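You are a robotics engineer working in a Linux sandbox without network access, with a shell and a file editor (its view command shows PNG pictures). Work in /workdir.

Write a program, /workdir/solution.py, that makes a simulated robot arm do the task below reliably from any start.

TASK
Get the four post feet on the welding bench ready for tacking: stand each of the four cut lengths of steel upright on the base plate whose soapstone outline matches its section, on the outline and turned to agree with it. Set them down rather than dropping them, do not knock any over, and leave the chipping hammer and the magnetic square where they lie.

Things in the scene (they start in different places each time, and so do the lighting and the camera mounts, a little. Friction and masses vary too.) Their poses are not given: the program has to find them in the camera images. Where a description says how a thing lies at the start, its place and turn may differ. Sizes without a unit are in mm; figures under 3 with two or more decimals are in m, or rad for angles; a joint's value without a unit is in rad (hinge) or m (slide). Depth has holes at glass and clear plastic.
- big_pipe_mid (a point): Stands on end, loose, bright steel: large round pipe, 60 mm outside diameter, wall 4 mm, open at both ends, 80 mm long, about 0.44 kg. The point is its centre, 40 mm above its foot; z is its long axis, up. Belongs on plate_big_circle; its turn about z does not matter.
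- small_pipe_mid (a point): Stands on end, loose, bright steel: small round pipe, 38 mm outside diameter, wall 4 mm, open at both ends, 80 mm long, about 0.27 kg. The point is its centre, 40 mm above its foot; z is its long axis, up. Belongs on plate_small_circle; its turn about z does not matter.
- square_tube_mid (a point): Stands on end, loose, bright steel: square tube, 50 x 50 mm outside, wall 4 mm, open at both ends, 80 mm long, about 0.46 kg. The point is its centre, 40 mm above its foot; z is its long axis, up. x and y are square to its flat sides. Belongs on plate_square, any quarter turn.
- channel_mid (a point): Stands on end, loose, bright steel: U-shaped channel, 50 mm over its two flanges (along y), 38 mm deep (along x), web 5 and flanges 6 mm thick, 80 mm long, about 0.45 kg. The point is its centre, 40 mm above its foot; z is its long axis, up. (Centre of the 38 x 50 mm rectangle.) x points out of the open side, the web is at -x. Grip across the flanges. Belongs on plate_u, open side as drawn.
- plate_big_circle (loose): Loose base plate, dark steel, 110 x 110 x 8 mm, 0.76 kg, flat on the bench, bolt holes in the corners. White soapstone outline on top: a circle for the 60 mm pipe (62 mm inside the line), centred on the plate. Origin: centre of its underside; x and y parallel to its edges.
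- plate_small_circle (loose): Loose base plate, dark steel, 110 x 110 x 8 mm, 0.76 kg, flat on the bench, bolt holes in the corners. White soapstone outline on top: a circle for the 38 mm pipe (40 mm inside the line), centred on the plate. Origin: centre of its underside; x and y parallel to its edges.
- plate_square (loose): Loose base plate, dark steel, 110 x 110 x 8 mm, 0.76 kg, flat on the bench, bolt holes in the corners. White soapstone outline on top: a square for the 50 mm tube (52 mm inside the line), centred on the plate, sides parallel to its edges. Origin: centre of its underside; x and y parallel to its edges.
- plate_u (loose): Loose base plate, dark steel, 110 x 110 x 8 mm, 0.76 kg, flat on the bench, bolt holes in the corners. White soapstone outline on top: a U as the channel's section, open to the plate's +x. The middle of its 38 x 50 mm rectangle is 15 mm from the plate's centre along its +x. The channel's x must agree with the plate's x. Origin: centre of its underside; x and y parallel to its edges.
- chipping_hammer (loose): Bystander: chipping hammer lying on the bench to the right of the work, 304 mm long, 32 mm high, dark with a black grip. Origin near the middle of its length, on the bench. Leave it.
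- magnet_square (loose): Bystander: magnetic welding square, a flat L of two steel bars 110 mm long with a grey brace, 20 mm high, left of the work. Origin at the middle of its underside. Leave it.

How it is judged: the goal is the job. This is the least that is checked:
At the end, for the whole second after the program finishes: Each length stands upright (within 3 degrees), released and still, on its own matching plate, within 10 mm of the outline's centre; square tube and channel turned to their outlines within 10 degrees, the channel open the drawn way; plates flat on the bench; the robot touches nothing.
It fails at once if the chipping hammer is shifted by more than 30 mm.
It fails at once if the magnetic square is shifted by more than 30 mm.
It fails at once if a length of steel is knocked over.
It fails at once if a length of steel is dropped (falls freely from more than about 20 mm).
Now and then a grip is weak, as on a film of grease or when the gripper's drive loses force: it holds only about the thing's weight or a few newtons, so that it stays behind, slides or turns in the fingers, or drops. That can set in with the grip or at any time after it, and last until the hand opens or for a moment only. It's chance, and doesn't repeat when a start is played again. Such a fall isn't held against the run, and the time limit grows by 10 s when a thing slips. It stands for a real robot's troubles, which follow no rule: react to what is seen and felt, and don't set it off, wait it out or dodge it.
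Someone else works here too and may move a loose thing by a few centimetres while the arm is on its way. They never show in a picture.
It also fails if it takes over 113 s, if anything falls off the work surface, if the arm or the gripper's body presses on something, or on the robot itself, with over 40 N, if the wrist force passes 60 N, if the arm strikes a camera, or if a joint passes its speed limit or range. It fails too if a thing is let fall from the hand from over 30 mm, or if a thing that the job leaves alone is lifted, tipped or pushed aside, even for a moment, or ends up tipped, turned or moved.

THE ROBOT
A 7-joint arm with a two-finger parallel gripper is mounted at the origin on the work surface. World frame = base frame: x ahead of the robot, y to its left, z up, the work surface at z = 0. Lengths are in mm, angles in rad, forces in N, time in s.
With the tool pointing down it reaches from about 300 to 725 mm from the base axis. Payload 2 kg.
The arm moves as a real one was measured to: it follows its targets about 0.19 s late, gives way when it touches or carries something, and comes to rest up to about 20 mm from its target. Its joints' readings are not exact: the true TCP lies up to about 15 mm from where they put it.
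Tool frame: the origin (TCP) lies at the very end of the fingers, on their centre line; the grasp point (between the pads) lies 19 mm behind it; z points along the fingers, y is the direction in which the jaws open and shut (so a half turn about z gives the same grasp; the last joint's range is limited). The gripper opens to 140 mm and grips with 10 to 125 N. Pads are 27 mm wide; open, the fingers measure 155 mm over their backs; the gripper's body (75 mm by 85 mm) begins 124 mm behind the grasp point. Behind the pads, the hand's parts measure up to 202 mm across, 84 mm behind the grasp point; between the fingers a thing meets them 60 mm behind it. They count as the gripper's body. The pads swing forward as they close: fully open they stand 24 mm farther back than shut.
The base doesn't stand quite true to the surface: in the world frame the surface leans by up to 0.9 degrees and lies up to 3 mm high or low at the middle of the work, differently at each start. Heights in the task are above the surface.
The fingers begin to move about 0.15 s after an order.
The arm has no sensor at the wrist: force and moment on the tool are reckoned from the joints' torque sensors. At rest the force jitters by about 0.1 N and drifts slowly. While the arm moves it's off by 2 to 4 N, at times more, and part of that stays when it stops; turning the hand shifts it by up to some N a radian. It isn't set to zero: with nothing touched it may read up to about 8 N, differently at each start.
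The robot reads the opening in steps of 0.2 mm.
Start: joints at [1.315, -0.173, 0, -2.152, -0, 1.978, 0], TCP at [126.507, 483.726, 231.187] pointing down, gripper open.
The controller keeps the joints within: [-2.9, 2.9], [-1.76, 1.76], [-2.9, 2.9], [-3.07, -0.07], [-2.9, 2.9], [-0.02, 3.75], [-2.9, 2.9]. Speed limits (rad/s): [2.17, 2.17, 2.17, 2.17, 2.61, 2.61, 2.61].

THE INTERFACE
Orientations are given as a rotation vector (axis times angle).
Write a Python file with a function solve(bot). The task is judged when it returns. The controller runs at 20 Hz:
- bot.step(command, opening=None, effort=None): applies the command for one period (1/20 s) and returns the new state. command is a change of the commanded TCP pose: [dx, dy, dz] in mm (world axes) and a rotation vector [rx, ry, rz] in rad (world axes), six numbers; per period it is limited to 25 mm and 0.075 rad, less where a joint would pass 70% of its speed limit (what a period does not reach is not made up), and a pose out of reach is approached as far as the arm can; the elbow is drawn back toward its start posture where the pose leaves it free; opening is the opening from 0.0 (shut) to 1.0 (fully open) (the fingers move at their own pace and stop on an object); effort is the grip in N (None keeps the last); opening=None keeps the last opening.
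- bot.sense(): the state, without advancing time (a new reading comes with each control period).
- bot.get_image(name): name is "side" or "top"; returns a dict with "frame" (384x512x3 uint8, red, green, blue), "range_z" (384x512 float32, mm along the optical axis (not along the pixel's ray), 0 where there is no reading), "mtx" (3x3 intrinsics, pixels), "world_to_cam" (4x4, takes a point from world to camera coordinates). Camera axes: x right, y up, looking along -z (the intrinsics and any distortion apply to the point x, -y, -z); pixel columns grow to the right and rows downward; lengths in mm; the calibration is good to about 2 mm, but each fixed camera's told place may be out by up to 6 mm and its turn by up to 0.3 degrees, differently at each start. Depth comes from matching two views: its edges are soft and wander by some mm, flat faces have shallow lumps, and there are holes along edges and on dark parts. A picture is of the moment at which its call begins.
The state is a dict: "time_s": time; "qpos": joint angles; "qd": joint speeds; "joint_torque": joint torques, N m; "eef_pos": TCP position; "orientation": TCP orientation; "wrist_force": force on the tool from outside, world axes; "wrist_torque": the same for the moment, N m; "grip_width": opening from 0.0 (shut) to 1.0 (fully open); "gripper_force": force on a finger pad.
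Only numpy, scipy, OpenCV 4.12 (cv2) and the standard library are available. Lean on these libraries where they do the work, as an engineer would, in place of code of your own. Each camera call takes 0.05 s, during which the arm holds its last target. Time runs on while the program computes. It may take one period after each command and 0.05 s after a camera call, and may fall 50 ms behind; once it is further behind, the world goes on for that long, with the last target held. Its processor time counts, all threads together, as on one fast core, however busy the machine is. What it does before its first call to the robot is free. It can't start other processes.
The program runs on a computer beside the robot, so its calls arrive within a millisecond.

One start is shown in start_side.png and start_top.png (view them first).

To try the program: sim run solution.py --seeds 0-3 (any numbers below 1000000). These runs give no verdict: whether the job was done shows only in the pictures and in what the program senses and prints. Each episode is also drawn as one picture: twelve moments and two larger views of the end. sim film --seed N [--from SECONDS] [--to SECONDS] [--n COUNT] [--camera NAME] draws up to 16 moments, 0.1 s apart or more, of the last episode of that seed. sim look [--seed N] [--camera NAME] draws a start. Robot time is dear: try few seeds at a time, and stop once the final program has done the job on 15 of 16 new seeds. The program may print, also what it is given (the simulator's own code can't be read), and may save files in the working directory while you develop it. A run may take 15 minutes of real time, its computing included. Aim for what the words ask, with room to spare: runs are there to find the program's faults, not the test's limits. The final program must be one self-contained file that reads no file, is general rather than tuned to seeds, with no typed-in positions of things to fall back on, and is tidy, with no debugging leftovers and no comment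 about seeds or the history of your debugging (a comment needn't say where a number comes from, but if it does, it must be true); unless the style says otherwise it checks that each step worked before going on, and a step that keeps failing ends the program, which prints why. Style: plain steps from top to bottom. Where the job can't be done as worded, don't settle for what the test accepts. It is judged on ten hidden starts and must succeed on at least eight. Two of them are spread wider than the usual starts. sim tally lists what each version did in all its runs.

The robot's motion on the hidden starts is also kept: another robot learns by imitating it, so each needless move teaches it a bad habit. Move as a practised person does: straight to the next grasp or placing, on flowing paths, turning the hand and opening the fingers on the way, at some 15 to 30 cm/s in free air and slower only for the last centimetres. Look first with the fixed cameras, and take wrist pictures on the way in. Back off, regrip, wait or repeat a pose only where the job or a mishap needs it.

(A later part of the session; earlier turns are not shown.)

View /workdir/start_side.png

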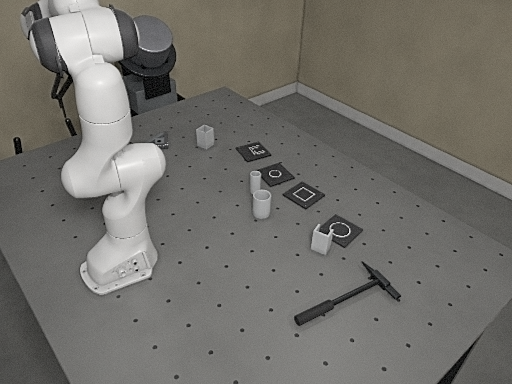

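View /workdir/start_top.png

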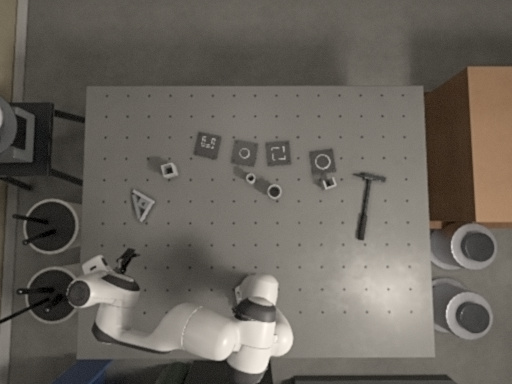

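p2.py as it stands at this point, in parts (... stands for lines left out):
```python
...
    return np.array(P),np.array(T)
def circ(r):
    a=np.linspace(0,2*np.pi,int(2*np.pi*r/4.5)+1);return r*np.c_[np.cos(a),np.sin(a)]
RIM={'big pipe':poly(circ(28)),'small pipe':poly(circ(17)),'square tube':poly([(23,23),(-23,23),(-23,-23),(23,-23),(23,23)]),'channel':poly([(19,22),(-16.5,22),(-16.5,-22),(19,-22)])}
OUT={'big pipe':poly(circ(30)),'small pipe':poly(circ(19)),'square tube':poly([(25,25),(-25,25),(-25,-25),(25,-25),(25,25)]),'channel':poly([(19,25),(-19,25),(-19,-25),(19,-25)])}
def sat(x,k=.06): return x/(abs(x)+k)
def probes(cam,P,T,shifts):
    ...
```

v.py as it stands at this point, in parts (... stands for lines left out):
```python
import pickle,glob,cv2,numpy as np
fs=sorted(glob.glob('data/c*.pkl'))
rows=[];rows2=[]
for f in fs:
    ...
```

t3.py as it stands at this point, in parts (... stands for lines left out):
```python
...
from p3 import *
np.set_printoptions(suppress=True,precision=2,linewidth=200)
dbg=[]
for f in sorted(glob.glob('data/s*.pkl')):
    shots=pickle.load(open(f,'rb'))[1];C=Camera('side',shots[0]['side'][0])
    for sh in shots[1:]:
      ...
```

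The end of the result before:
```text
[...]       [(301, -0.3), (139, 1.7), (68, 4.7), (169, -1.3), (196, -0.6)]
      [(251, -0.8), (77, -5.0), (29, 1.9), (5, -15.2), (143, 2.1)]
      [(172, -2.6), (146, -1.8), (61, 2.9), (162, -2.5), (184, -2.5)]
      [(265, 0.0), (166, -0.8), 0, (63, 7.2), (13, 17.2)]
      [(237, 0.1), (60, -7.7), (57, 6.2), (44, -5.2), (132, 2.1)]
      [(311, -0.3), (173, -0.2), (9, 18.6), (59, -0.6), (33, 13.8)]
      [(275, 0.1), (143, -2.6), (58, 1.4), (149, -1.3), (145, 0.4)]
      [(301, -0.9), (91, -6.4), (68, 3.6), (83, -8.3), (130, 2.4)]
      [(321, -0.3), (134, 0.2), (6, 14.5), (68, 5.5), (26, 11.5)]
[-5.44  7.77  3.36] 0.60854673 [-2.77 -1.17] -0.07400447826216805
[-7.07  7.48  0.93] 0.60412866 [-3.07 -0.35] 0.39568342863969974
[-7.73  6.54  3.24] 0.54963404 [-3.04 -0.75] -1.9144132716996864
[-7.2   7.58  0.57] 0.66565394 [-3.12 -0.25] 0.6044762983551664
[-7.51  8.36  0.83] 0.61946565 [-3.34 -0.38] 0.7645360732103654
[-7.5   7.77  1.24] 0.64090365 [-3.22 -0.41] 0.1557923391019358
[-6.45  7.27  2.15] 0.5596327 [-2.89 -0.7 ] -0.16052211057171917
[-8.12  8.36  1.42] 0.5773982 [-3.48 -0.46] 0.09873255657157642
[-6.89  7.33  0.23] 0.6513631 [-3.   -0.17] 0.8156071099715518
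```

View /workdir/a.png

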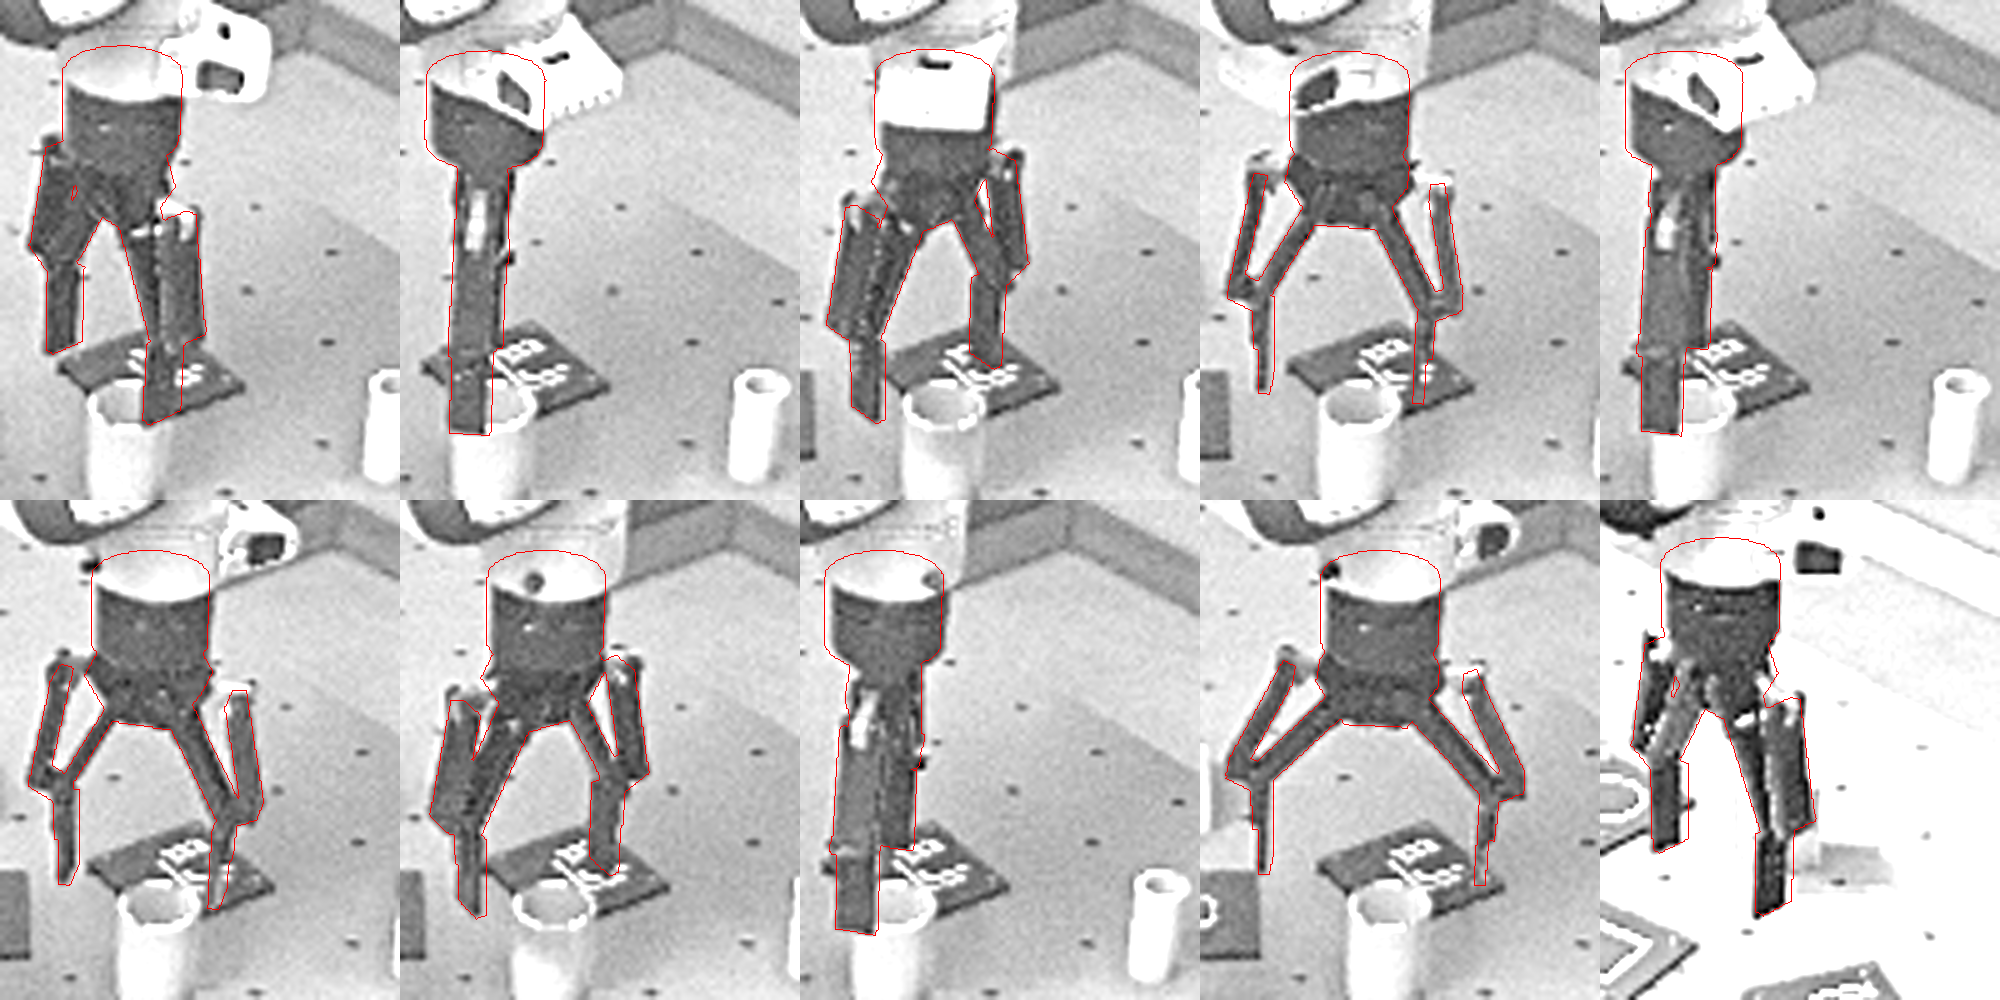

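```bash
cd /workdir; cat > solution.py <<'E'
"""Stand four cut lengths of steel on the base plates marked for them.

Everything is measured in the bench frame: the world as the side camera sees it, levelled so that
the bench is z = 0. The side camera also watches the hand, so the errors of its mount and of the
arm's joint readings cancel. Units are mm, rad, N and s.
"""
import itertools
from collections import deque
from dataclasses import dataclass

import cv2
import numpy as np
from scipy.optimize import linear_sum_assignment
from scipy.spatial import ConvexHull
from scipy.spatial.transform import Rotation

cv2.setNumThreads(1)

LENGTH = 80.0
PLATE_HALF, PLATE_TOP = 55.0, 8.0
REACH = (270.0, 820.0)          # ring about the base in which things are looked for

PERIOD = 0.05
FULL_GAP = 140.0
GRIP_FORCE = 80.0
GRIP_HEIGHT = 30.0              # TCP above the foot of the length it holds
HOVER = 122.0                   # TCP height at which the empty hand clears every length
CARRY_LOW, CARRY_HIGH = 24.0, 112.0     # foot height when carrying between, or over, the others
TRAVEL_SPEED, CARRY_SPEED, NEAR_SPEED, TOUCH_SPEED = 260.0, 200.0, 130.0, 25.0
TURN_RATE = 1.0
TRIES = 4


class Failure(Exception):
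    """The job cannot go on; the message says why."""


class Mishap(Exception):
    """A step went wrong and may be tried again."""


def turn(yaw):
    """Matrix of a turn about z."""
    c, s = np.cos(yaw), np.sin(yaw)
    return np.array([[c, -s, 0], [s, c, 0], [0, 0, 1]])


def wrap(angle, period=2 * np.pi):
    return (angle + period / 2) % period - period / 2


def apart(a, b):
    """Horizontal distance."""
    return np.hypot(a[..., 0] - b[..., 0], a[..., 1] - b[..., 1])


def bearing(vector):
    return np.arctan2(vector[1], vector[0])


def grid(*axes):
    """All combinations of the values on the axes, one to a row."""
    return np.stack(np.meshgrid(*axes, indexing="ij"), -1).reshape(-1, len(axes))


def spread(span, step):
    """Evenly spaced values from -span to span."""
    return np.arange(-round(span / step), round(span / step) + 1) * step


def at_height(points, z):
    return np.c_[points[:, :2], np.broadcast_to(z, len(points))]


def blur(image, sigma):
    return cv2.GaussianBlur(image.astype(np.float32), (0, 0), sigma)


def grow(mask, pixels):
    return cv2.dilate(mask.astype(np.uint8), np.ones((2 * pixels + 1,) * 2)) > 0


def slopes(image):
    smooth = blur(image, 0.6)
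    return cv2.merge([cv2.Sobel(smooth, -1, 1, 0, scale=1 / 8), cv2.Sobel(smooth, -1, 0, 1, scale=1 / 8)])


def sample(image, pixels):
    """Interpolated values at a 2-d array of pixels."""
    return cv2.remap(image, pixels.astype(np.float32), None, cv2.INTER_LINEAR)


def crop(image, corner, size):
    """Window of an image; zero where it passes the border."""
    shift = np.float32([[1, 0, -corner[0]], [0, 1, -corner[1]]])
    return cv2.warpAffine(image, shift, (int(size[0]), int(size[1])), flags=cv2.INTER_NEAREST)


def peak(score):
    """Value and sub-pixel (column, row) of the maximum of a score map."""
    _, best, _, (col, row) = cv2.minMaxLoc(score)
    place = []
    for line, i in ((score[row], col), (score[:, col], row)):
        bend = 2 * line[i] - line[i - 1] - line[i + 1] if 0 < i < len(line) - 1 else 0
        place.append(i + ((line[i + 1] - line[i - 1]) / (2 * bend) if bend > 0 else 0))
    return best, np.array(place)


# ---------------------------------------------------------------- the things

def trace(corners, step):
    """Points along a polyline, about step apart, and its direction at each."""
    points, directions = [], []
    for a, b in itertools.pairwise(np.array(corners, float)):
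        count = max(1, round(apart(a, b) / step))
        points += [a + (b - a) * (i + 0.5) / count for i in range(count)]
        directions += [(b - a) / apart(a, b)] * count
    return np.array(points), np.array(directions)


def circle(radius, sides):
    angles = np.linspace(0, 2 * np.pi, sides + 1)
    return radius * np.c_[np.cos(angles), np.sin(angles)]


def square(half):
    return half * np.array([(1, 1), (-1, 1), (-1, -1), (1, -1), (1, 1)])


class Section:
    """Shape of one length of steel, given by its wall's centre line, and the outline drawn for it."""

    def __init__(self, name, width, period, line, wall, chalk, outline_x=0.0, balance_x=0.0):
        self.name = name
        self.width = width              # across the jaws
        self.period = period            # turn after which it looks the same, 0 if round
        self.outline_x = outline_x      # outline's centre along the plate's x
        self.balance_x = balance_x      # centre of mass along its own x
        self.chalk = trace(chalk, 0.5)[0] + [outline_x, 0]
        rim, along = trace(line, 4)
        self.rim, self.rim_along = at_height(rim, LENGTH), at_height(along, 0)
        middle, along = trace(line, 1.8)
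        faces = np.vstack([middle + side * (wall - 1) / 2 * along[:, ::-1] * [1, -1] for side in (-1, 1)])
        self.surface = np.vstack([at_height(faces, z) for z in np.linspace(0, LENGTH, 33)])
        self.hull = cv2.convexHull(faces.astype(np.float32))[:, 0]
        self.radius = np.hypot(*faces.T).max()

    def yaws(self, step):
        """The different ways it can be turned."""
        return np.arange(0, self.period, step) if self.period else np.zeros(1)


SECTIONS = [
    Section("big pipe", 60, 0, circle(28, 40), 4, circle(32.5, 40)),
    Section("small pipe", 38, 0, circle(17, 24), 4, circle(21.5, 24)),
    Section("square tube", 50, np.pi / 2, square(23), 4, square(27.5)),
    Section("channel", 50, 2 * np.pi, [(19, 22), (-16.5, 22), (-16.5, -22), (19, -22)], 5.5,
            [(21, 27), (-21, 27), (-21, -27), (21, -27), (21, -17), (-12, -17), (-12, 17), (21, 17), (21, 27)],
            outline_x=15.0, balance_x=-4.8),
]


@dataclass(eq=False)
class Job:
    """One length and its plate. Their poses are (x, y, yaw)."""
    section: Section
    steel: np.ndarray
    plate: np.ndarray
    placed: bool = False
    tries: int = 0

    @property
    def outline(self):
        return self.plate + turn(self.plate[2]) @ [self.section.outline_x, 0, 0]

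    @property
    def errors(self):
        """Distance and turn between the length and its outline."""
        period = self.section.period
        return apart(self.steel, self.outline), abs(wrap(self.steel[2] - self.plate[2], period)) if period else 0.0


# ---------------------------------------------------------------- the cameras

def in_reach(points):
    radius = np.hypot(points[..., 0], points[..., 1])
    return (radius > REACH[0]) & (radius < REACH[1]) & (points[..., 0] > 0.4 * radius)


class Camera:
    """A fixed camera, placed in the bench frame by the plane it sees."""

    def __init__(self, image):
        self.matrix = image["mtx"] @ np.diag([1, -1, -1])
        self.told = np.linalg.inv(image["world_to_cam"])
        rows, cols = np.indices(image["range_z"].shape)
        self.pixels = np.dstack([cols, rows, np.ones_like(rows)])
        self.to_bench = np.eye(4)
        self.move(np.eye(3), np.zeros(3))
        points = (self.eye + self.rays * image["range_z"][..., None])[::3, ::3].reshape(-1, 3)
        points = points[in_reach(points) & (abs(points[:, 2]) < 40)]
        terms, plane = at_height(points, 1), np.array([0, 0, np.median(points[:, 2])])
        for band in (20, 10, 6, 5, 5):
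            on = abs(points[:, 2] - terms @ plane) < band
            plane = np.linalg.lstsq(terms[on], points[on, 2], rcond=None)[0]
        self.move(Rotation.from_rotvec([-plane[1], plane[0], 0]).as_matrix(), [0, 0, -plane[2]])

    def move(self, rotation, shift):
        """Correct the camera's pose by a rigid motion."""
        self.to_bench = np.r_[np.c_[rotation, shift], [[0, 0, 0, 1]]] @ self.to_bench
        pose = self.to_bench @ self.told
        self.eye = pose[:3, 3]
        self.lens = self.matrix @ pose[:3, :3].T
        self.unlens = np.linalg.inv(self.lens)
        self.rays = (self.pixels @ self.unlens.T).astype(np.float32)

    def project(self, points):
        seen = (points - self.eye) @ self.lens.T
        return seen[..., :2] / seen[..., 2:]

    def depth(self, point):
        return (point - self.eye) @ self.lens[2]

    def point(self, pixel, depth=None, height=None):
        """Bench point on a pixel's ray, at the given depth or height."""
        ray = self.unlens @ [*pixel, 1]
        return self.eye + ray * (depth if height is None else (height - self.eye[2]) / ray[2])

    def directions(self, points, along):
        """Unit pixel vectors along, and to the outer side of, lines through the points."""
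        along = self.project(points + along) - self.project(points)
        along /= np.linalg.norm(along, axis=1, keepdims=True)
        return along, along[:, ::-1] * [-1, 1]

    def cover(self, shapes):
        """Mask of the pixels that convex shapes cover."""
        mask = np.zeros(self.rays.shape[:2], np.uint8)
        for shape in shapes:
            cv2.fillConvexPoly(mask, cv2.convexHull(np.int32(self.project(shape).round())), 1)
        return mask > 0


class View:
    """One picture: log brightness, its slopes, and the height above the bench at each pixel."""

    def __init__(self, camera, image, hand=()):
        self.camera = camera
        self.depth = image["range_z"]
        self.valid = self.depth > 0
        self.height = (np.float32(camera.eye[2]) + camera.rays[..., 2] * self.depth) * self.valid
        self.light = np.log(cv2.cvtColor(image["frame"], cv2.COLOR_RGB2GRAY).astype(np.float32) + 15)
        self.slope = slopes(self.light)
        self.hand = camera.cover(hand)
        self.robot = grow(self.hand, 1) | grow(self.height > CARRY_HIGH + LENGTH + 25, 3)
        self.flat = np.float32(~(grow(self.height > 24, 2) | self.robot))


# ---------------------------------------------------------------- seeing the lengths

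def draw_heights(camera, points):
    """Height picture that the camera would give of the surface points, and its corner pixel."""
    pixels = camera.project(points)
    corner = np.floor([pixels[:, 0].min(), pixels[:, 1].min()]).astype(int) - 3
    cell = ((pixels - corner + 0.5) * 2).astype(int)
    cols, rows = cell[:, 0].max() // 2 + 4, cell[:, 1].max() // 2 + 4
    fine = np.zeros(4 * rows * cols)
    np.maximum.at(fine, cell[:, 1] * 2 * cols + cell[:, 0], points[:, 2])
    fine = cv2.morphologyEx(fine.reshape(2 * rows, -1), cv2.MORPH_CLOSE, np.ones((3, 3)))
    return blur(cv2.resize(fine, (cols, rows), interpolation=cv2.INTER_AREA), 0.7), corner


@dataclass
class Match:
    gain: float         # squared height that the model explains
    quality: float      # the same as a share of what it should explain: 1 at best, -1 on bare bench
    share: float        # how much of the model is in view
    shift: np.ndarray   # horizontal move of the model to the best place


def match_heights(view, points, span, usable):
    """Slide a model's heights over the seen ones, up to span each way."""
    camera, middle = view.camera, points.mean(0) + [0, 0, 20]
    radius = int(np.ceil(span * camera.matrix[0, 0] / camera.depth(middle)))
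    model, corner = draw_heights(camera, points)
    window = corner - radius, np.array(model.shape[::-1]) + 2 * radius
    weight = np.float32(crop(np.uint8(usable & view.valid), *window))
    seen = cv2.matchTemplate(crop(view.height, *window) * weight, model, cv2.TM_CCORR)
    expected = cv2.matchTemplate(weight, model ** 2, cv2.TM_CCORR)
    gain, place = peak(2 * seen - expected)
    expected = expected[round(place[1]), round(place[0])]
    shift = camera.point(camera.project(middle) + place - radius, height=middle[2]) - middle
    return Match(gain, gain / (expected + 1), expected / (model ** 2).sum(), shift)


def stand(points, pose, base):
    """A length's points when it stands at pose with its foot at height base."""
    return points @ turn(pose[2]).T + [pose[0], pose[1], base]


def fit_rim(view, section, pose, base, usable, span=6.0, yaw_span=0.32):
    """Refine a length's pose on its bright top rim. Also returns the rim's contrast and share in view."""
    usable = np.float32(usable)
    for span, step, yaws in ((span, 1.5, spread(yaw_span, 0.08)), (1.5, 0.5, spread(min(yaw_span, 0.05), 0.025))):
        shifts = at_height(grid(spread(span, step), spread(span, step)), 0)
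        fits = []
        for yaw in yaws if section.period else [0]:
            rim = stand(section.rim, pose + [0, 0, yaw], base)
            _, across = view.camera.directions(rim, section.rim_along @ turn(pose[2] + yaw).T)
            pixels = view.camera.project(rim + shifts[:, None])
            inner, on, outer = (sample(view.light, pixels + side * across) for side in (-1.4, 0, 1.4))
            ridge, weight = on - (inner + outer) / 2, sample(usable, pixels)
            score = (weight * ridge / (abs(ridge) + 0.12)).mean(1)
            i = score.argmax()
            fits.append((score[i], weight[i].mean(), pose + shifts[i] + [0, 0, yaw]))
        score, share, pose = max(fits, key=lambda fit: fit[0])
    return pose, score / (share + 1e-3), share


def find_tall(top, usable):
    """Points of each thing that stands higher than the bystanders."""
    points = top.camera.eye + top.camera.rays * top.depth[..., None]
    tall = (blur(top.height, 0.7) > 35) & in_reach(points) & top.valid & usable
    count, labels = cv2.connectedComponents(np.uint8(grow(tall, 2)))
    blobs = [points[tall & (labels == i)] for i in range(1, count)]
    return [blob for blob in blobs if len(blob) >= 4]


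def search_steel(top, section, place, base, usable):
    """Best standing pose of the section near a place, whatever its turn, and the height match."""
    fits = [(match_heights(top, stand(section.surface, [*place[:2], yaw], base), 35, usable), yaw)
            for yaw in section.yaws(0.3)]
    match, yaw = max(fits, key=lambda fit: fit[0].gain)
    return np.r_[place[:2] + match.shift[:2], yaw], match


def find_steel(top, side):
    """Poses of the four lengths, in the order of SECTIONS."""
    usable = ~grow(top.height > LENGTH + 30, 3)
    points = np.vstack(find_tall(top, usable) + [np.empty((0, 3))])
    poses, scores = [], []
    while len(points) >= 4 and len(poses) < 7:
        fits = [search_steel(top, section, points[points[:, 2].argmax()], 0, usable) for section in SECTIONS]
        best_pose, best = max(fits, key=lambda fit: fit[1].gain)
        seed = points[points[:, 2].argmax()]
        points = points[(apart(points, best_pose) > 48) & (apart(points, seed) > 10)]
        if best.quality < 0.15 or any(apart(best_pose, other[0]) < 35 for other in poses):
            continue
        poses.append([])
        scores.append([])
        for section, (pose, match) in zip(SECTIONS, fits):
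            pose, above, _ = fit_rim(top, section, pose, 0, usable)
            _, beside, share = fit_rim(side, section, pose, 0, ~side.robot, 4.5, 0.08)
            poses[-1].append(pose)
            scores[-1].append(above + beside * share + 0.7 * max(match.gain / best.gain, 0))
    if len(poses) < len(SECTIONS):
        raise Failure(f"only {len(poses)} standing lengths of steel are in view")
    _, chosen = linear_sum_assignment(np.transpose(scores), maximize=True)
    return [poses[blob][kind] for kind, blob in enumerate(chosen)]


# ---------------------------------------------------------------- seeing the plates

EDGE_POINTS, EDGE_ALONG = (at_height(part, 0) for part in trace(square(PLATE_HALF), 7))


def edge_scores(view, pose, shifts):
    """For a plate at pose plus each shift: the evidence on its edges, and the share of them in view."""
    points, along = stand(EDGE_POINTS, pose, 0), EDGE_ALONG @ turn(pose[2]).T
    facing = np.cross(view.camera.eye - points, along)[:, 2] > 0
    points = at_height(points, np.where(facing, 0, PLATE_TOP))
    along, across = np.float32(view.camera.directions(points, along))
    pixels = view.camera.project(points + shifts[:, None])
    slope, clear = sample(view.slope, pixels), sample(view.flat, pixels)
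    step = slope[..., 0] * across[:, 0] + slope[..., 1] * across[:, 1]
    stray = slope[..., 0] * along[:, 0] + slope[..., 1] * along[:, 1]
    step = np.maximum(step, -0.4 * step) - 0.5 * abs(stray)     # glare can make a plate the brighter
    return (clear * step / (abs(step) + 0.06)).mean(1), clear.mean(1)


def search_plate(view, pose, span, step, yaws):
    """Best plate pose on a grid about pose, with its evidence and the share of it in view."""
    shifts = at_height(grid(spread(span, step), spread(span, step)), 0)
    fits = []
    for yaw in yaws:
        score, clear = edge_scores(view, pose + [0, 0, yaw], shifts)
        i = score.argmax()
        fits.append((pose + shifts[i] + [0, 0, yaw], score[i], clear[i]))
    return max(fits, key=lambda fit: fit[1])


def refine_plate(view, pose):
    pose = search_plate(view, pose, 4, 2, spread(0.06, 0.03))[0]
    return search_plate(view, pose, 1.2, 0.6, spread(0.01, 0.01))


def chalk_scores(view, pose):
    """Correlation of a plate's face with each outline, at each quarter turn of the plate."""
    cells = spread(44, 2)
    face = stand(at_height(grid(cells, cells), 0), pose, PLATE_TOP)
    pixels = view.camera.project(face).reshape(len(cells), -1, 2)
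    light, clear = sample(view.light, pixels), sample(view.flat, pixels)
    light = (light - blur(light * clear, 6) / (blur(clear, 6) + 1e-3)) * clear
    scores = np.zeros((len(SECTIONS), 4))
    for i, section in enumerate(SECTIONS):
        drawn = blur(np.histogram2d(*section.chalk.T, bins=len(cells), range=[[-45, 45]] * 2)[0], 1.1)
        drawn -= blur(drawn, 6)
        scores[i] = [(light * np.rot90(drawn, k)).sum() / np.linalg.norm(drawn) for k in range(4)]
    return scores / (np.linalg.norm(light) + 1)


def find_plates(top, side):
    """Poses of the four plates as the top and as the side camera see them, in the order of SECTIONS."""
    cell = 5
    xs, ys = np.arange(0, REACH[1], cell), spread(REACH[1], cell)
    ground = grid(xs, ys, [PLATE_TOP]).reshape(len(xs), len(ys), 3)
    pixels = top.camera.project(ground)
    light, height = sample(top.light, pixels), sample(top.height, pixels)
    dark = cv2.medianBlur(np.uint8(40 * light), 51) / 40 - light
    likely = np.clip(dark / 0.2, 0, 1) + np.clip(height, -12, 12) / PLATE_TOP
    likely = blur(likely * sample(top.flat, pixels) * (height > -15), 6) * in_reach(ground)
    above, beside, evidence = [], [], []
    for _ in range(7):
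        row, col = np.unravel_index(likely.argmax(), likely.shape)
        cv2.circle(likely, (int(col), int(row)), 80 // cell, 0, cv2.FILLED)
        pose = search_plate(top, ground[row, col] * [1, 1, 0], 24, 4, spread(0.8, 0.1))[0]
        pose, score, _ = refine_plate(top, pose)
        if all(apart(pose, other) > 90 for other in above):
            side_pose, side_score, _ = refine_plate(side, search_plate(side, pose, 27, 3, [0])[0])
            above.append(pose)
            beside.append(side_pose)
            evidence.append((score, side_score))
    above, beside, evidence = np.array(above), np.array(beside), np.array(evidence)
    chalk = np.array([chalk_scores(top, a) + chalk_scores(side, b) for a, b in zip(above, beside)])
    scores = chalk.max(2).T + evidence.sum(1)
    kinds, chosen = linear_sum_assignment(scores, maximize=True)
    if len(chosen) < len(SECTIONS) or scores[kinds, chosen].min() < 0.9:
        raise Failure("cannot make out all four base plates")
    quarters = np.outer(chalk[chosen, kinds].argmax(1), [0, 0, np.pi / 2])
    return above[chosen] + quarters, beside[chosen] + quarters, evidence[chosen, 1]


def align(above, beside, weights):
    """Rigid motion that takes the top camera's poses onto the side camera's."""
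    moves = (beside - above)[:, :2]
    typical = moves[np.argmin([weights @ apart(moves, move) for move in moves])]
    weights = np.maximum(weights, 0.01) ** 2 / (1 + (apart(moves, typical) / 7) ** 4)
    a, b = above[:, :2] @ [1, 1j], beside[:, :2] @ [1, 1j]
    mean_a, mean_b = np.average(a, weights=weights), np.average(b, weights=weights)
    yaw = np.angle(weights @ ((b - mean_b) * np.conj(a - mean_a)) + 1000 * weights.sum())
    shift = mean_b - mean_a * np.exp(1j * yaw)
    return turn(yaw), np.array([shift.real, shift.imag, 0])


# ---------------------------------------------------------------- seeing the hand

def link(a, b, thick, wide):
    """Corners of a bar from a to b in the tool's y-z plane."""
    a, b = np.array(a), np.array(b)
    side = (b - a)[::-1] * [-1, 1] * thick / (2 * apart(a, b))
    return np.array([[x, *p] for x in (-wide / 2, wide / 2) for p in (a - side, a + side, b - side, b + side)])


HAND_BODY = np.vstack([at_height(circle(37.5, 16), z) for z in (-245, -200)])
HAND_PALM = np.array([[x, side * y, z] for x in (-14, 14) for side in (-1, 1)
                      for y, z in ((26, -200), (39, -177), (20, -146))])


def hand_parts(gap):
    """The hand as convex parts in the tool frame; the sizes are fitted to pictures of it."""
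    sin = (gap / 2 - 3.7) / 100
    cos = np.sqrt(1 - sin ** 2)
    root, outward, pad = np.array([12.7, -168.5]), np.array([15.9, -5.5]), gap / 2 + 3.75
    knee = root + [100 * sin, 100 * cos]
    elbow = root + outward + [19.2 * sin + 23 * cos, 19.2 * cos - 23 * sin]
    finger = [link((pad, knee[1] + 7), (pad, knee[1] + 68.5), 7.5, 27),
              link(root, knee, 7, 30.5),
              link(elbow, knee + outward, 9, 23),
              link(knee + [-4, 2], knee + outward + [2, -4], 6, 27),
              link(knee + [-1, 0], knee + [-2, 35], 9.5, 18)]
    return [HAND_BODY, HAND_PALM] + finger + [part * [1, -1, 1] for part in finger]


def fit_hand(view, parts, radius=9):
    """How far the hand is from where its parts are thought to be, or None if it is not seen well.

    The dark silhouette gives the shift across the line of sight, the depth of the body and palm
    the shift along it."""
    camera = view.camera
    outlines = [camera.project(part) for part in parts]
    corner = np.floor(np.vstack(outlines).min(0)).astype(int) - 4
    size = np.ceil(np.vstack(outlines).max(0)).astype(int) + 5 - corner
    fine = np.zeros(size[::-1] * 4, np.uint8)
    for outline in outlines:
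        cv2.fillConvexPoly(fine, cv2.convexHull(np.int32((outline - corner + 0.375) * 64)), 255, shift=4)
    mask = cv2.resize(fine, size, interpolation=cv2.INTER_AREA) / np.float32(255)
    edges = -slopes(mask)
    edges[:int(outlines[0][:, 1].mean() - corner[1]) + 8] = 0      # the wrist hides the body's top
    seen = crop(view.slope, corner - radius, size + 2 * radius)
    seen /= np.linalg.norm(seen, axis=2, keepdims=True) + 0.1
    score, place = peak(cv2.matchTemplate(seen, edges, cv2.TM_CCORR))
    if score < 0.25 * np.linalg.norm(edges, axis=2).sum():
        return None
    middle = np.vstack(parts[2:]).mean(0)
    pixel, depth = camera.project(middle) + place - radius, camera.depth(middle)
    across = camera.point(pixel, depth) - middle
    rows, cols = np.nonzero(~grow(~camera.cover([part + across for part in parts[:2]]), 1))
    rays, nearest = camera.rays[rows, cols], np.full(len(rows), np.inf)
    for part in parts[:2]:
        faces = ConvexHull(part + across).equations
        rate = rays @ faces[:, :3].T
        hit = -(faces[:, :3] @ camera.eye + faces[:, 3]) / rate
        enter, leave = np.where(rate < 0, hit, 0).max(1), np.where(rate > 0, hit, np.inf).min(1)
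        nearest = np.minimum(nearest, np.where(enter < leave, enter, np.inf))
    farther = view.depth[rows, cols] - nearest
    farther = farther[abs(farther) < 30]
    if len(farther) < 60:
        return None
    return camera.point(pixel, depth + np.median(farther)) - middle


# ---------------------------------------------------------------- the arm

def tool_rotation(yaw):
    """The tool pointing down, its x axis at yaw."""
    return turn(yaw) @ np.diag([1, -1, -1])


class Arm:
    """Moves the hand through poses (x, y, z, yaw) in the bench frame.

    A lead pose runs along straight pieces, and its running mean is what the arm is told, which
    rounds the corners and eases starts and stops. A slow trim takes out the arm's droop."""

    WINDOW = np.hanning(10)[1:-1] / np.hanning(10).sum()
    LAG = 4     # periods

    def __init__(self, bot, to_bench):
        self.bot, self.state = bot, bot.sense()
        self.level, self.origin = to_bench[:3, :3], to_bench[:3, 3]
        self.offset = np.zeros(3)       # seen TCP less reported TCP
        self.doubt = 400.0              # variance of the offset
        self.sighted_at = self.position
        self.told = self.state["eef_pos"].copy(), Rotation.from_rotvec(self.state["orientation"])
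        self.trim = np.zeros(6)
        self.trimming = True
        self.gap_order = self.gap_goal = self.gap
        self.lead = np.r_[self.position, bearing(self.rotation[:, 0])]
        self.leads = deque([self.lead] * len(self.WINDOW), len(self.WINDOW))
        self.sent = deque([self.lead] * (self.LAG + 1), self.LAG + 1)

    @property
    def position(self):
        return self.level @ self.state["eef_pos"] + self.origin + self.offset

    @property
    def rotation(self):
        return self.level @ Rotation.from_rotvec(self.state["orientation"]).as_matrix()

    @property
    def pose(self):
        return np.r_[self.position, self.lead[3] + wrap(bearing(self.rotation[:, 0]) - self.lead[3])]

    @property
    def gap(self):
        return self.state["grip_width"] * FULL_GAP

    @property
    def force(self):
        return self.state["wrist_force"]

    def parts(self):
        position, rotation = self.position, self.rotation
        return [part @ rotation.T + position for part in hand_parts(self.gap)]

    def correct(self, error):
        """Take in a sighting of the hand; the offset changes slowly from place to place."""
        self.doubt += 0.1 + (0.015 * np.linalg.norm(self.position - self.sighted_at)) ** 2
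        if np.linalg.norm(error) < 3 * np.sqrt(self.doubt + 3):
            gain = self.doubt / (self.doubt + 2)
            self.offset = self.offset + gain * error
            self.doubt *= 1 - gain
        self.sighted_at = self.position

    def in_world(self, pose):
        return self.level.T @ (pose[:3] - self.origin), Rotation.from_matrix(self.level.T @ tool_rotation(pose[3]))

    def advance(self):
        """Move the running mean on by one period."""
        self.leads.append(self.lead - [*self.offset, 0])
        self.sent.append(self.WINDOW @ np.array(self.leads))

    def step(self):
        self.advance()
        position, rotation = self.in_world(self.sent[-1])
        shift = position + self.trim[:3] - self.told[0]
        twist = (Rotation.from_rotvec(self.trim[3:]) * rotation * self.told[1].inv()).as_rotvec()
        shift *= min(1, 22 / (np.linalg.norm(shift) + 1e-9))
        twist *= min(1, 0.072 / (np.linalg.norm(twist) + 1e-9))
        self.told = self.told[0] + shift, Rotation.from_rotvec(twist) * self.told[1]
        self.gap_order += np.clip(self.gap_goal - self.gap_order, -6, 8)
        self.state = self.bot.step(np.r_[shift, twist], opening=self.gap_order / FULL_GAP, effort=GRIP_FORCE)
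        if self.trimming:
            position, rotation = self.in_world((self.sent[0] + self.sent[1]) / 2)
            error = np.r_[position - self.state["eef_pos"],
                          (rotation * Rotation.from_rotvec(self.state["orientation"]).inv()).as_rotvec()]
            rate = (self.sent[2] - self.sent[0]) / (2 * PERIOD)
            haste = np.array([np.hypot(*rate[:2]) / 90] * 2 + [rate[2] / 40, 0, 0, rate[3] / 0.2])
            limit = np.array([25, 25, 25, 0.05, 0.05, 0.1])
            self.trim = np.clip(self.trim + 0.12 * error / (1 + haste ** 2), -limit, limit)

    def picture(self, name):
        """Take a picture, which uses up a period; self.state stays that of the picture's moment."""
        self.state = self.bot.sense()
        self.advance()
        return self.bot.get_image(name)

    def path(self, poses, speed):
        """Run the lead through the poses, yielding each time it has moved on by a period."""
        poses = np.vstack([self.lead, poses])
        legs = np.diff(poses, axis=0)
        times = np.maximum(np.linalg.norm(legs[:, :3], axis=1) / speed, abs(legs[:, 3]) / TURN_RATE)
        times = np.r_[0, np.cumsum(times)]
        for time in np.linspace(0, times[-1], max(1, round(times[-1] / PERIOD)) + 1)[1:]:
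            self.lead = np.array([np.interp(time, times, values) for values in poses.T])
            yield

    def move(self, poses, speed):
        for _ in self.path(poses, speed):
            self.step()

    def halt(self):
        """Stop where the arm is about to be."""
        pose = self.sent[1]
        self.lead = pose + [*self.offset, 0]
        self.leads.extend([pose] * len(self.WINDOW))
        self.sent.extend([pose] * (self.LAG + 1))


# ---------------------------------------------------------------- keeping track of the bench

class Scene:
    """Where everything is, kept up to date from pictures taken while the arm moves."""

    def __init__(self, bot):
        images = {name: bot.get_image(name) for name in ("top", "side")}
        self.cameras = {name: Camera(image) for name, image in images.items()}
        self.arm = Arm(bot, self.cameras["side"].to_bench)
        top, side = (View(self.cameras[name], images[name], self.arm.parts()) for name in images)
        above, beside, weights = find_plates(top, side)
        rotation, shift = align(above, beside, weights)
        top.camera.move(rotation, shift)
        plates = above @ rotation.T + shift + [0, 0, bearing(rotation[:, 0])]
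        self.jobs = [Job(*things) for things in zip(SECTIONS, find_steel(top, side), plates)]
        self.held = None        # the job whose length is in the hand
        self.in_hand = None     # its foot in the tool frame, and its yaw from the tool's
        self.slipped = False
        self.moved = False      # whether something has been seen to jump since this was cleared
        self.periods = 0
        self.turns = itertools.cycle(self.jobs)
        self.note_bystanders(top)
        for job in self.jobs:
            self.track_steel(side, job)
            self.track_plate(side, job)

    def base(self, place):
        """Height of what a length stands on at the place."""
        return PLATE_TOP * any(abs((place - job.plate)[:2] @ turn(job.plate[2])[:2, :2]).max() < PLATE_HALF
                               for job in self.jobs)

    def standing(self, job):
        """Pose and foot height of a length."""
        if job is not self.held:
            return job.steel, self.base(job.steel)
        foot = self.arm.position + self.arm.rotation @ self.in_hand[:3]
        return np.r_[foot[:2], self.arm.pose[3] + self.in_hand[3]], foot[2]

    def body(self, job):
        """Corners of a length's convex hull."""
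        hull = job.section.hull
        return stand(np.vstack([at_height(hull, 0), at_height(hull, LENGTH)]), *self.standing(job))

    def usable(self, view, job):
        """The pixels that show neither the robot nor another length."""
        others = view.camera.cover([self.body(other) for other in self.jobs if other is not job])
        higher = view.height > self.standing(job)[1] + LENGTH + 25
        return ~(view.robot | grow(others, 1) | grow(higher, 2))

    def note_bystanders(self, top):
        """Keep the points of the low things that are neither length nor plate."""
        points = top.camera.eye + top.camera.rays * top.depth[..., None]
        steel = grow(top.camera.cover([self.body(job) for job in self.jobs]), 3)
        raised = (blur(top.height, 1) > 14.5) & top.valid & ~steel & ~grow(top.height > 60, 3) & in_reach(points)
        raised = cv2.morphologyEx(np.uint8(raised), cv2.MORPH_OPEN, np.ones((2, 2))) > 0
        self.bystanders = np.unique((points[raised][:, :2] / 10).round(), axis=0) * 10

    def track_steel(self, view, job):
        """Update a standing length from a picture; says whether it was seen."""
        section, usable, beside = job.section, self.usable(view, job), view.camera is self.cameras["side"]
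        match = match_heights(view, stand(section.surface, *self.standing(job)), 75, usable)
        if match.share < 0.35 or match.quality < (0.55 if beside else 0.25):
            return False
        if np.hypot(*match.shift[:2]) > 9:
            pose = job.steel + match.shift
            pose, contrast, share = fit_rim(view, section, pose, self.base(pose), usable)
            if contrast < 0.2 or share < 0.4:
                return False
            self.moved |= apart(pose, job.steel) > 6
            job.steel = pose
        elif beside:
            pose, contrast, share = fit_rim(view, section, *self.standing(job), usable, 6, 0.16)
            if contrast > 0.2 and share > 0.5:
                job.steel = job.steel + 0.6 * share * (pose - job.steel)
        return True

    def track_plate(self, view, job):
        """Update a plate from a picture."""
        pose, score, share = refine_plate(view, job.plate)
        if share > 0.25 and score < 0.5 * share:
            far = refine_plate(view, search_plate(view, job.plate, 64, 4, spread(0.24, 0.12))[0])
            if (far[1] > max(1.3 * score, 0.42 * far[2], 0.2) and apart(far[0], job.plate) > 4
                    and all(apart(far[0], other.plate) > 95 for other in self.jobs if other is not job)):
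                job.plate, self.moved = far[0], True
                return
        if share > 0.6 and score > 0.35 * share and view.camera is self.cameras["side"]:
            job.plate = job.plate + 0.5 * score * (pose - job.plate)

    def check_grip(self, view):
        """Note whether the held length has left its place in the hand."""
        job = self.held
        pose, base = self.standing(job)
        match = match_heights(view, stand(job.section.surface, pose, base), 30, self.usable(view, job))
        self.slipped = match.share > 0.15 and (match.quality < 0.4 or np.hypot(*match.shift[:2]) > 10)

    def look(self, name, job):
        """Take one picture and update the hand, the lengths, this job's plate and one other."""
        image = self.arm.picture(name)
        view = View(self.cameras[name], image, self.arm.parts())
        if name == "side":
            error = fit_hand(view, self.arm.parts())
            if error is not None:
                self.arm.correct(error)
            if self.held:
                self.check_grip(view)
        self.seen = [other for other in self.jobs if other is not self.held and self.track_steel(view, other)]
        for other in {job, next(self.turns)}:
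            self.track_plate(view, other)

    def tick(self, job, cameras=("side", "top")):
        """Spend one period: every fourth on a picture, the others on moving."""
        self.periods += 1
        if self.periods % 4:
            self.arm.step()
        else:
            self.look(cameras[self.periods // 4 % len(cameras)], job)


# ---------------------------------------------------------------- planning

def obstacles(scene, job, moved=()):
    """Places and radii of what the fingers and the length must not meet, the moved jobs being done."""
    others = [(*(other.outline if other in moved else other.steel)[:2], other.section.radius)
              for other in scene.jobs if other is not job]
    return np.vstack([others, at_height(scene.bystanders, 5)])


def finger_room(place, yaws, gap, things):
    """Least distance from the fingers to the things, at each yaw of the hand."""
    to = (things[:, :2] - place[:2]) @ [1, 1j] * np.exp(-1j * np.asarray(yaws))[:, None]
    beyond = np.hypot(np.maximum(abs(to.real) - 14, 0), np.maximum(abs(to.imag) - gap / 2 - 12, 0))
    return (beyond - things[:, 2]).min(1)


def open_gap(section, place, yaw, things):
    """An opening that shares the free room between the length and its neighbours."""
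    room = finger_room(place, [yaw], section.width, things)[0]
    return section.width + 2 * np.clip(room / 2, 6, 16)


def choose_yaws(scene, job, yaw_now, things):
    """Hand yaws for the grasp and the placing, and their cost as a length of path."""
    section, eye = job.section, scene.cameras["side"].eye
    step = min(section.period, np.pi) or np.pi / 18

    def costs(place, yaws):
        cramped = np.maximum(34 - finger_room(place, yaws, section.width, things), 0)
        hidden = np.sin(yaws - bearing(place[:2] - eye[:2])) ** 2
        return 1.5 * cramped ** 2 + 70 * hidden + 1e5 * (abs(yaws - bearing(place)) > 2.5)

    grasps = wrap(job.steel[2], step) + spread(2 * np.pi, step)
    if section.period:
        turns = wrap(job.plate[2] - job.steel[2], section.period) + spread(2 * np.pi, section.period)
    else:
        turns = spread(np.pi / 2, step)
    grasps, turns = grid(grasps, turns).T
    cost = costs(job.steel, grasps) + costs(job.outline, grasps + turns)
    cost += 60 * abs(grasps - yaw_now) + 100 * abs(turns)
    best = cost.argmin()
    return grasps[best], grasps[best] + turns[best], cost[best]


def carry_route(section, start, goal, things):
    """The flattest arc between the things, or else a straight line over them: points, height, cost."""
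    start, goal = start[:2], goal[:2]
    chord = goal - start
    normal = chord[::-1] * [-1, 1] / (apart(start, goal) + 1e-6)
    t = np.linspace(0, 1, 21)[:, None]
    knees = np.array([start + along * chord + out * normal for along, out in grid([0.5, 0.2, 0.8], spread(210, 15))])
    arcs = (1 - t) ** 2 * start + 2 * t * (1 - t) * knees[:, None] + t ** 2 * goal
    room = (apart(arcs[:, :, None], things) - things[:, 2]) - max(section.radius, section.width / 2 + 12)
    from_end = np.minimum(apart(arcs, start), apart(arcs, goal))[..., None]
    needed = np.minimum(28, np.minimum(room[0, 0], room[0, -1]) - 1 + 0.3 * from_end)
    radii = np.hypot(arcs[..., 0], arcs[..., 1])
    reachable = (radii.min(1) > min(350, radii[0, 0], radii[0, -1]) - 1) & \
                (radii.max(1) < max(700, radii[0, 0], radii[0, -1]) + 1)
    lengths = apart(arcs[:, 1:], arcs[:, :-1]).sum(1) + 1e4 * ~((room >= needed).all((1, 2)) & reachable)
    over = apart(start, goal) + 2 * (CARRY_HIGH - CARRY_LOW)
    if lengths.min() < over:
        return arcs[lengths.argmin()], CARRY_LOW, lengths.min()
    return start + t * chord, CARRY_HIGH, over + 150


def plan_order(scene, jobs):
    """The order of the jobs with the least travel and the most room for the fingers."""
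    known = {}

    def cost(order):
        total, place = 0, scene.arm.lead
        for i, job in enumerate(order):
            key = job, frozenset(order[:i])
            if key not in known:
                things = obstacles(scene, job, order[:i])
                things = things[np.minimum(apart(things, job.steel), apart(things, job.outline))
                                < apart(job.steel, job.outline) / 2 + 120]
                things = np.vstack([things, [0, 0, 100]])
                blocked = (apart(things, job.outline) - things[:, 2]).min() < job.section.radius + 5
                known[key] = (choose_yaws(scene, job, bearing(job.steel), things)[2] + 1e4 * blocked
                              + carry_route(job.section, job.steel, job.outline, things)[2])
            total += apart(place, job.steel) + known[key]
            place = job.outline
        return total

    return list(min(itertools.permutations(jobs), key=cost))


# ---------------------------------------------------------------- the steps

def grasp_pose(scene, job, yaw):
    """Hand pose on the length's centre of mass, square to its sides, near the given yaw."""
    section = job.section
    if section.period:
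        yaw += wrap(job.steel[2] - yaw, min(section.period, np.pi))
    centre = job.steel + turn(job.steel[2]) @ [section.balance_x, 0, 0]
    return np.r_[centre[:2], scene.base(job.steel) + GRIP_HEIGHT, yaw]


def place_pose(scene, job, yaw):
    """Hand pose that stands the held length on its outline, near the given yaw."""
    if job.section.period:
        yaw += wrap(job.plate[2] - scene.in_hand[3] - yaw, job.section.period)
    return np.r_[np.r_[job.outline[:2], PLATE_TOP] - tool_rotation(yaw) @ scene.in_hand[:3], yaw]


def raised(pose, z):
    return np.array([pose[0], pose[1], z, pose[3]])


def reach(scene, job):
    """Bring the open hand down around the length, following it if it is moved. Returns the yaw for placing."""
    arm = scene.arm
    for _ in range(TRIES):
        scene.moved = False
        things = obstacles(scene, job)
        yaw, place_yaw, _ = choose_yaws(scene, job, arm.lead[3], things)
        if arm.lead[2] < HOVER - 10:
            arm.move([raised(arm.lead, HOVER)], NEAR_SPEED)
        arm.gap_goal = open_gap(job.section, job.steel, yaw, things)
        sightings = 0
        for _ in arm.path([raised(grasp_pose(scene, job, yaw), HOVER)], TRAVEL_SPEED):
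            scene.tick(job)
            if scene.moved:
                break
        if scene.moved:
            continue
        idle = arm.force.copy()
        for _ in range(60):
            goal = grasp_pose(scene, job, yaw)
            ready = apart(arm.position, goal) < 6 + 1.2 * max(arm.lead[2] - 85, 0) and arm.doubt < 20
            drop = np.clip(0.45 * (arm.lead[2] - goal[2]), 0, NEAR_SPEED * PERIOD)
            arm.lead = raised(goal, arm.lead[2] - drop * (ready or arm.position[2] < 75))
            scene.tick(job, ("side",))
            if arm.force[2] - idle[2] > 12 or scene.moved and apart(grasp_pose(scene, job, yaw), goal) > 6:
                arm.halt()
                break
            if apart(arm.position, goal) < 2.5 and arm.position[2] < goal[2] + 4:
                return place_yaw
    raise Mishap("the hand did not get around it")


def grip(scene, job):
    """Close the fingers and check that they hold the length's width."""
    arm = scene.arm
    arm.gap_goal = 0
    gaps = deque(maxlen=3)
    for _ in range(30):
        arm.step()
        gaps.append(arm.gap)
        if arm.state["gripper_force"] > 5:
            arm.gap_order = 0
        if len(gaps) == 3 and np.ptp(gaps) < 0.5 and arm.gap_order < arm.gap - 30:
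            break
    foot = arm.rotation.T @ (np.r_[job.steel[:2], scene.base(job.steel)] - arm.position) * [1, 0, 1]
    yaw = job.steel[2] - arm.pose[3]
    scene.held, scene.slipped = job, False
    scene.in_hand = np.r_[foot, yaw - wrap(yaw, np.pi / 2)]
    if abs(arm.gap - job.section.width) > 4:
        raise Mishap(f"the fingers closed to {arm.gap:.0f} mm")


def watch_grip(scene, job):
    if scene.slipped or abs(scene.arm.gap - job.section.width) > 4:
        scene.arm.halt()
        raise Mishap("it slipped in the fingers")


def carry(scene, job, yaw):
    """Lift the length and take it to just above its outline, following the plate if it is moved."""
    arm, below = scene.arm, scene.in_hand[2]
    for _ in range(TRIES):
        scene.moved = False
        goal = place_pose(scene, job, yaw)
        points, height, _ = carry_route(job.section, arm.lead, goal, obstacles(scene, job))
        route = np.c_[at_height(points, height + below), np.linspace(arm.lead[3], goal[3], len(points))]
        for poses, speed in ((route[:1], NEAR_SPEED / 2 if height == CARRY_LOW else NEAR_SPEED), (route[1:], CARRY_SPEED)):
            for _ in arm.path(poses, speed):
                scene.tick(job, ("side",))
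                watch_grip(scene, job)
                if scene.moved:
                    break
            if scene.moved:
                break
        for _ in range(60):
            if scene.moved:
                break
            goal = place_pose(scene, job, yaw)
            arm.lead = raised(goal, max(arm.lead[2] - np.clip(0.25 * (arm.lead[2] - goal[2]), 1.5, NEAR_SPEED * PERIOD), goal[2] + 6))
            scene.tick(job, ("side",))
            watch_grip(scene, job)
            if arm.position[2] < goal[2] + 12 and apart(arm.position, goal) < 2 and abs(arm.pose[3] - goal[3]) < 0.03:
                return
    raise Mishap("it did not get to its plate")


def set_down(scene, depth):
    """Lower the length until what is under it takes its weight; says whether that happened."""
    arm = scene.arm
    idle, floor = arm.force[2], arm.lead[2] - depth
    arm.trimming = False
    while arm.lead[2] > floor and arm.force[2] - idle < 6:
        arm.lead = arm.lead - [0, 0, TOUCH_SPEED * PERIOD, 0]
        arm.step()
    arm.halt()
    return arm.force[2] - idle >= 6


def release(scene, job):
    """Open the fingers where they are and start up, clear of the length."""
    arm = scene.arm
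    job.steel, _ = scene.standing(job)
    scene.held = None
    arm.gap_order = arm.gap
    arm.gap_goal = max(open_gap(job.section, job.steel, arm.lead[3], obstacles(scene, job)), arm.gap + 12)
    for _ in range(30):
        arm.step()
        if arm.gap > arm.gap_goal - 12 and arm.state["gripper_force"] < 1:
            break
    else:
        raise Failure("the fingers do not open")
    arm.trimming = True
    for _ in arm.path([raised(arm.lead, max(HOVER, arm.lead[2]))], NEAR_SPEED * 1.3):
        scene.tick(job, ("side",))


def work(bot):
    scene = Scene(bot)
    arm = scene.arm
    for job in plan_order(scene, scene.jobs):
        while not job.placed:
            job.tries += 1
            if job.tries > TRIES:
                raise Failure(f"the {job.section.name} would not go on its plate")
            try:
                yaw = reach(scene, job)
                grip(scene, job)
                carry(scene, job, yaw)
                if not set_down(scene, 25):
                    raise Mishap("it met no plate")
                job.placed = True
            except Mishap as mishap:
                print(f"{job.section.name}: {mishap} at {arm.state['time_s']:.1f} s")
                if scene.held:
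                    set_down(scene, arm.lead[2] - 15)
            if scene.held:
                release(scene, job)
    for _ in range(12):
        scene.tick(job, ("side",))
    for job in scene.jobs:
        distance, angle = job.errors
        print(f"{job.section.name}: {distance:.1f} mm and {np.degrees(angle):.1f} degrees from its outline")


def solve(bot):
    try:
        work(bot)
    except Failure as failure:
        print("Stopped:", failure)
E
cat > t5.py <<'E'
import pickle,glob,time,sys
from solution import *
import solution as S
np.set_printoptions(suppress=True,precision=2,linewidth=200)
def starts():
    for f in sorted(glob.glob('data/c*.pkl')): yield f,pickle.load(open(f,'rb'))
    for f in sorted(glob.glob('data/s*.pkl')): yield f,pickle.load(open(f,'rb'))[1][0]
class B:
    def __init__(s,d): s.d=d;s.k=0
    def sense(s): return s.d['s']
    def get_image(s,n): return s.d[n][s.k]
for f,d in starts():
    b=B(d);t=time.time();sc=Scene(b);t1=time.time();o=plan_order(sc,sc.jobs);t2=time.time()
    print(f,round(t1-t,2),round(t2-t1,2),len(sc.bystanders))
    b.k=1
    for i,j in enumerate(o):
        th=obstacles(sc,j,o[:i])
        print('  ',j.section.name,j.steel,j.plate,np.array(choose_yaws(sc,j,.5,th)),carry_route(j.section,j.steel,j.outline,th)[1:],apart(j.steel,j.outline).round())
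    for n in ('side','top'):
        t=time.time();sc.look(n,j);print('  ',n,round(time.time()-t,3),len(sc.seen),sc.moved)
E
OMP_NUM_THREADS=1 python3 t5.py
```

```text
data/c0_865.pkl 0.34 0.08 132
   channel [437.31 181.01   1.06] [553.37 413.52   0.03] [  1.06   0.03 438.28] (24.0, np.float64(304.0164991989733)) 267.0
   square tube [421.44 264.31   1.55] [ 539.19 -370.11   -0.17] [ -0.03  -0.17 128.41] (24.0, np.float64(645.2541361695597)) 645.0
   big pipe [ 659.69 -157.18    0.  ] [475.06   7.06   0.28] [0.52 0.52 9.9 ] (24.0, np.float64(247.1138391645458)) 247.0
   small pipe [557.43 111.83   0.  ] [ 447.4  -228.43    1.85] [ 0.52  0.52 11.7 ] (24.0, np.float64(375.1692192207056)) 358.0
   side 0.038 4 False
   top 0.007 4 False
data/c1_864.pkl 0.32 0.09 144
   channel [419.55 293.66  -0.14] [ 530.31 -366.47   -0.24] [ -0.14  -0.24 143.52] (112.0, np.float64(1001.3585273458971)) 675.0
   big pipe [ 542.72 -196.22    0.  ] [419.96  89.46  -0.28] [   0.52    0.52 2296.78] (112.0, np.float64(636.9390911489045)) 311.0
   square tube [579.16 195.03  -0.02] [668.25 -30.22   0.11] [ -0.02   0.11 111.62] (24.0, np.float64(256.89409911747566)) 242.0
   small pipe [570.87  74.25   0.  ] [505.68 -71.4    0.34] [ 0.52  0.52 13.75] (24.0, np.float64(159.57616847731074)) 160.0
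   side 0.016 4 False
   top 0.007 4 False
data/c2_860.pkl 0.31 0.07 136
   channel [436.18 206.76   5.27] [460.47  97.41   0.16] [ -1.01   0.16 298.99] (24.0, np.float64(113.8718020282439)) 114.0
   big pipe [600.55 217.5    0.  ] [ 527.65 -154.25   -0.41] [ 0.52  0.52 14.21] (24.0, np.float64(378.8255687940974)) 379.0
   square tube [ 626.01 -271.41    1.14] [637.47  98.64   0.48] [  1.14   0.48 131.23] (24.0, np.float64(370.21962450206644)) 370.0
   small pipe [ 432.26 -253.93    0.  ] [ 685.8  -114.43    1.93] [0.52 0.52 6.35] (24.0, np.float64(313.0258459973372)) 289.0
   side 0.018 4 False
   top 0.008 4 False
data/c3_866.pkl 0.31 0.03 122
   big pipe [574.37 336.39   0.  ] [650.88 182.44  -0.46] [ 0.7   0.7  18.05] (24.0, np.float64(171.90969580943076)) 172.0
   small pipe [621.82  50.54   0.  ] [455.36 -45.13   0.51] [ 0.52  0.52 13.85] (24.0, np.float64(195.0753005060398)) 192.0
   channel [587.06 -62.5    0.21] [ 584.4  -262.26   -0.  ] [ 0.21 -0.   81.5 ] (24.0, np.float64(200.17227948544402)) 200.0
   square tube [ 459.38 -194.24    1.36] [445.28 108.85   0.18] [  1.37   1.75 151.05] (24.0, np.float64(364.09163206782017)) 303.0
   side 0.017 4 False
   top 0.009 4 False
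data/s2309.pkl 0.33 0.08 148
   channel [540.67 332.76  -0.17] [644.23 150.43  -0.05] [ -0.17  -0.05 153.73] (24.0, np.float64(218.0795191511189)) 218.0
   big pipe [536.73  49.29   0.  ] [ 548.24 -310.69   -0.05] [ 0.52  0.52 10.51] (24.0, np.float64(360.1655881638235)) 360.0
   square tube [ 426.6  -184.35    0.09] [ 556.49 -167.43    3.12] [ 0.09 -0.02 99.08] (24.0, np.float64(130.98966644812873)) 131.0
   small pipe [711.9  -52.07   0.  ] [471.53 214.1    0.96] [ 0.7   0.7  17.52] (24.0, np.float64(358.63230792564696)) 359.0
   side 0.016 4 False
   top 0.007 4 False
data/s2310.pkl 0.29 0.11 141
   channel [508.98 317.4    0.76] [566.12 -30.87  -0.39] [  0.76  -0.39 192.18] (24.0, np.float64(361.0298948236339)) 361.0
   small pipe [ 515.17 -176.88    0.  ] [ 677.03 -214.36    2.91] [0.52 0.52 4.71] (24.0, np.float64(166.1431104217892)) 166.0
   big pipe [ 475.44 -350.21    0.  ] [629.22 312.5    3.19] [ 0.52  0.52 12.06] (24.0, np.float64(701.7132451515967)) 680.0
   square tube [685.1  158.22   1.22] [489.23 149.3    0.2 ] [  1.22   1.77 148.49] (24.0, np.float64(196.0737996188798)) 196.0
   side 0.018 4 False
   top 0.009 4 False
```

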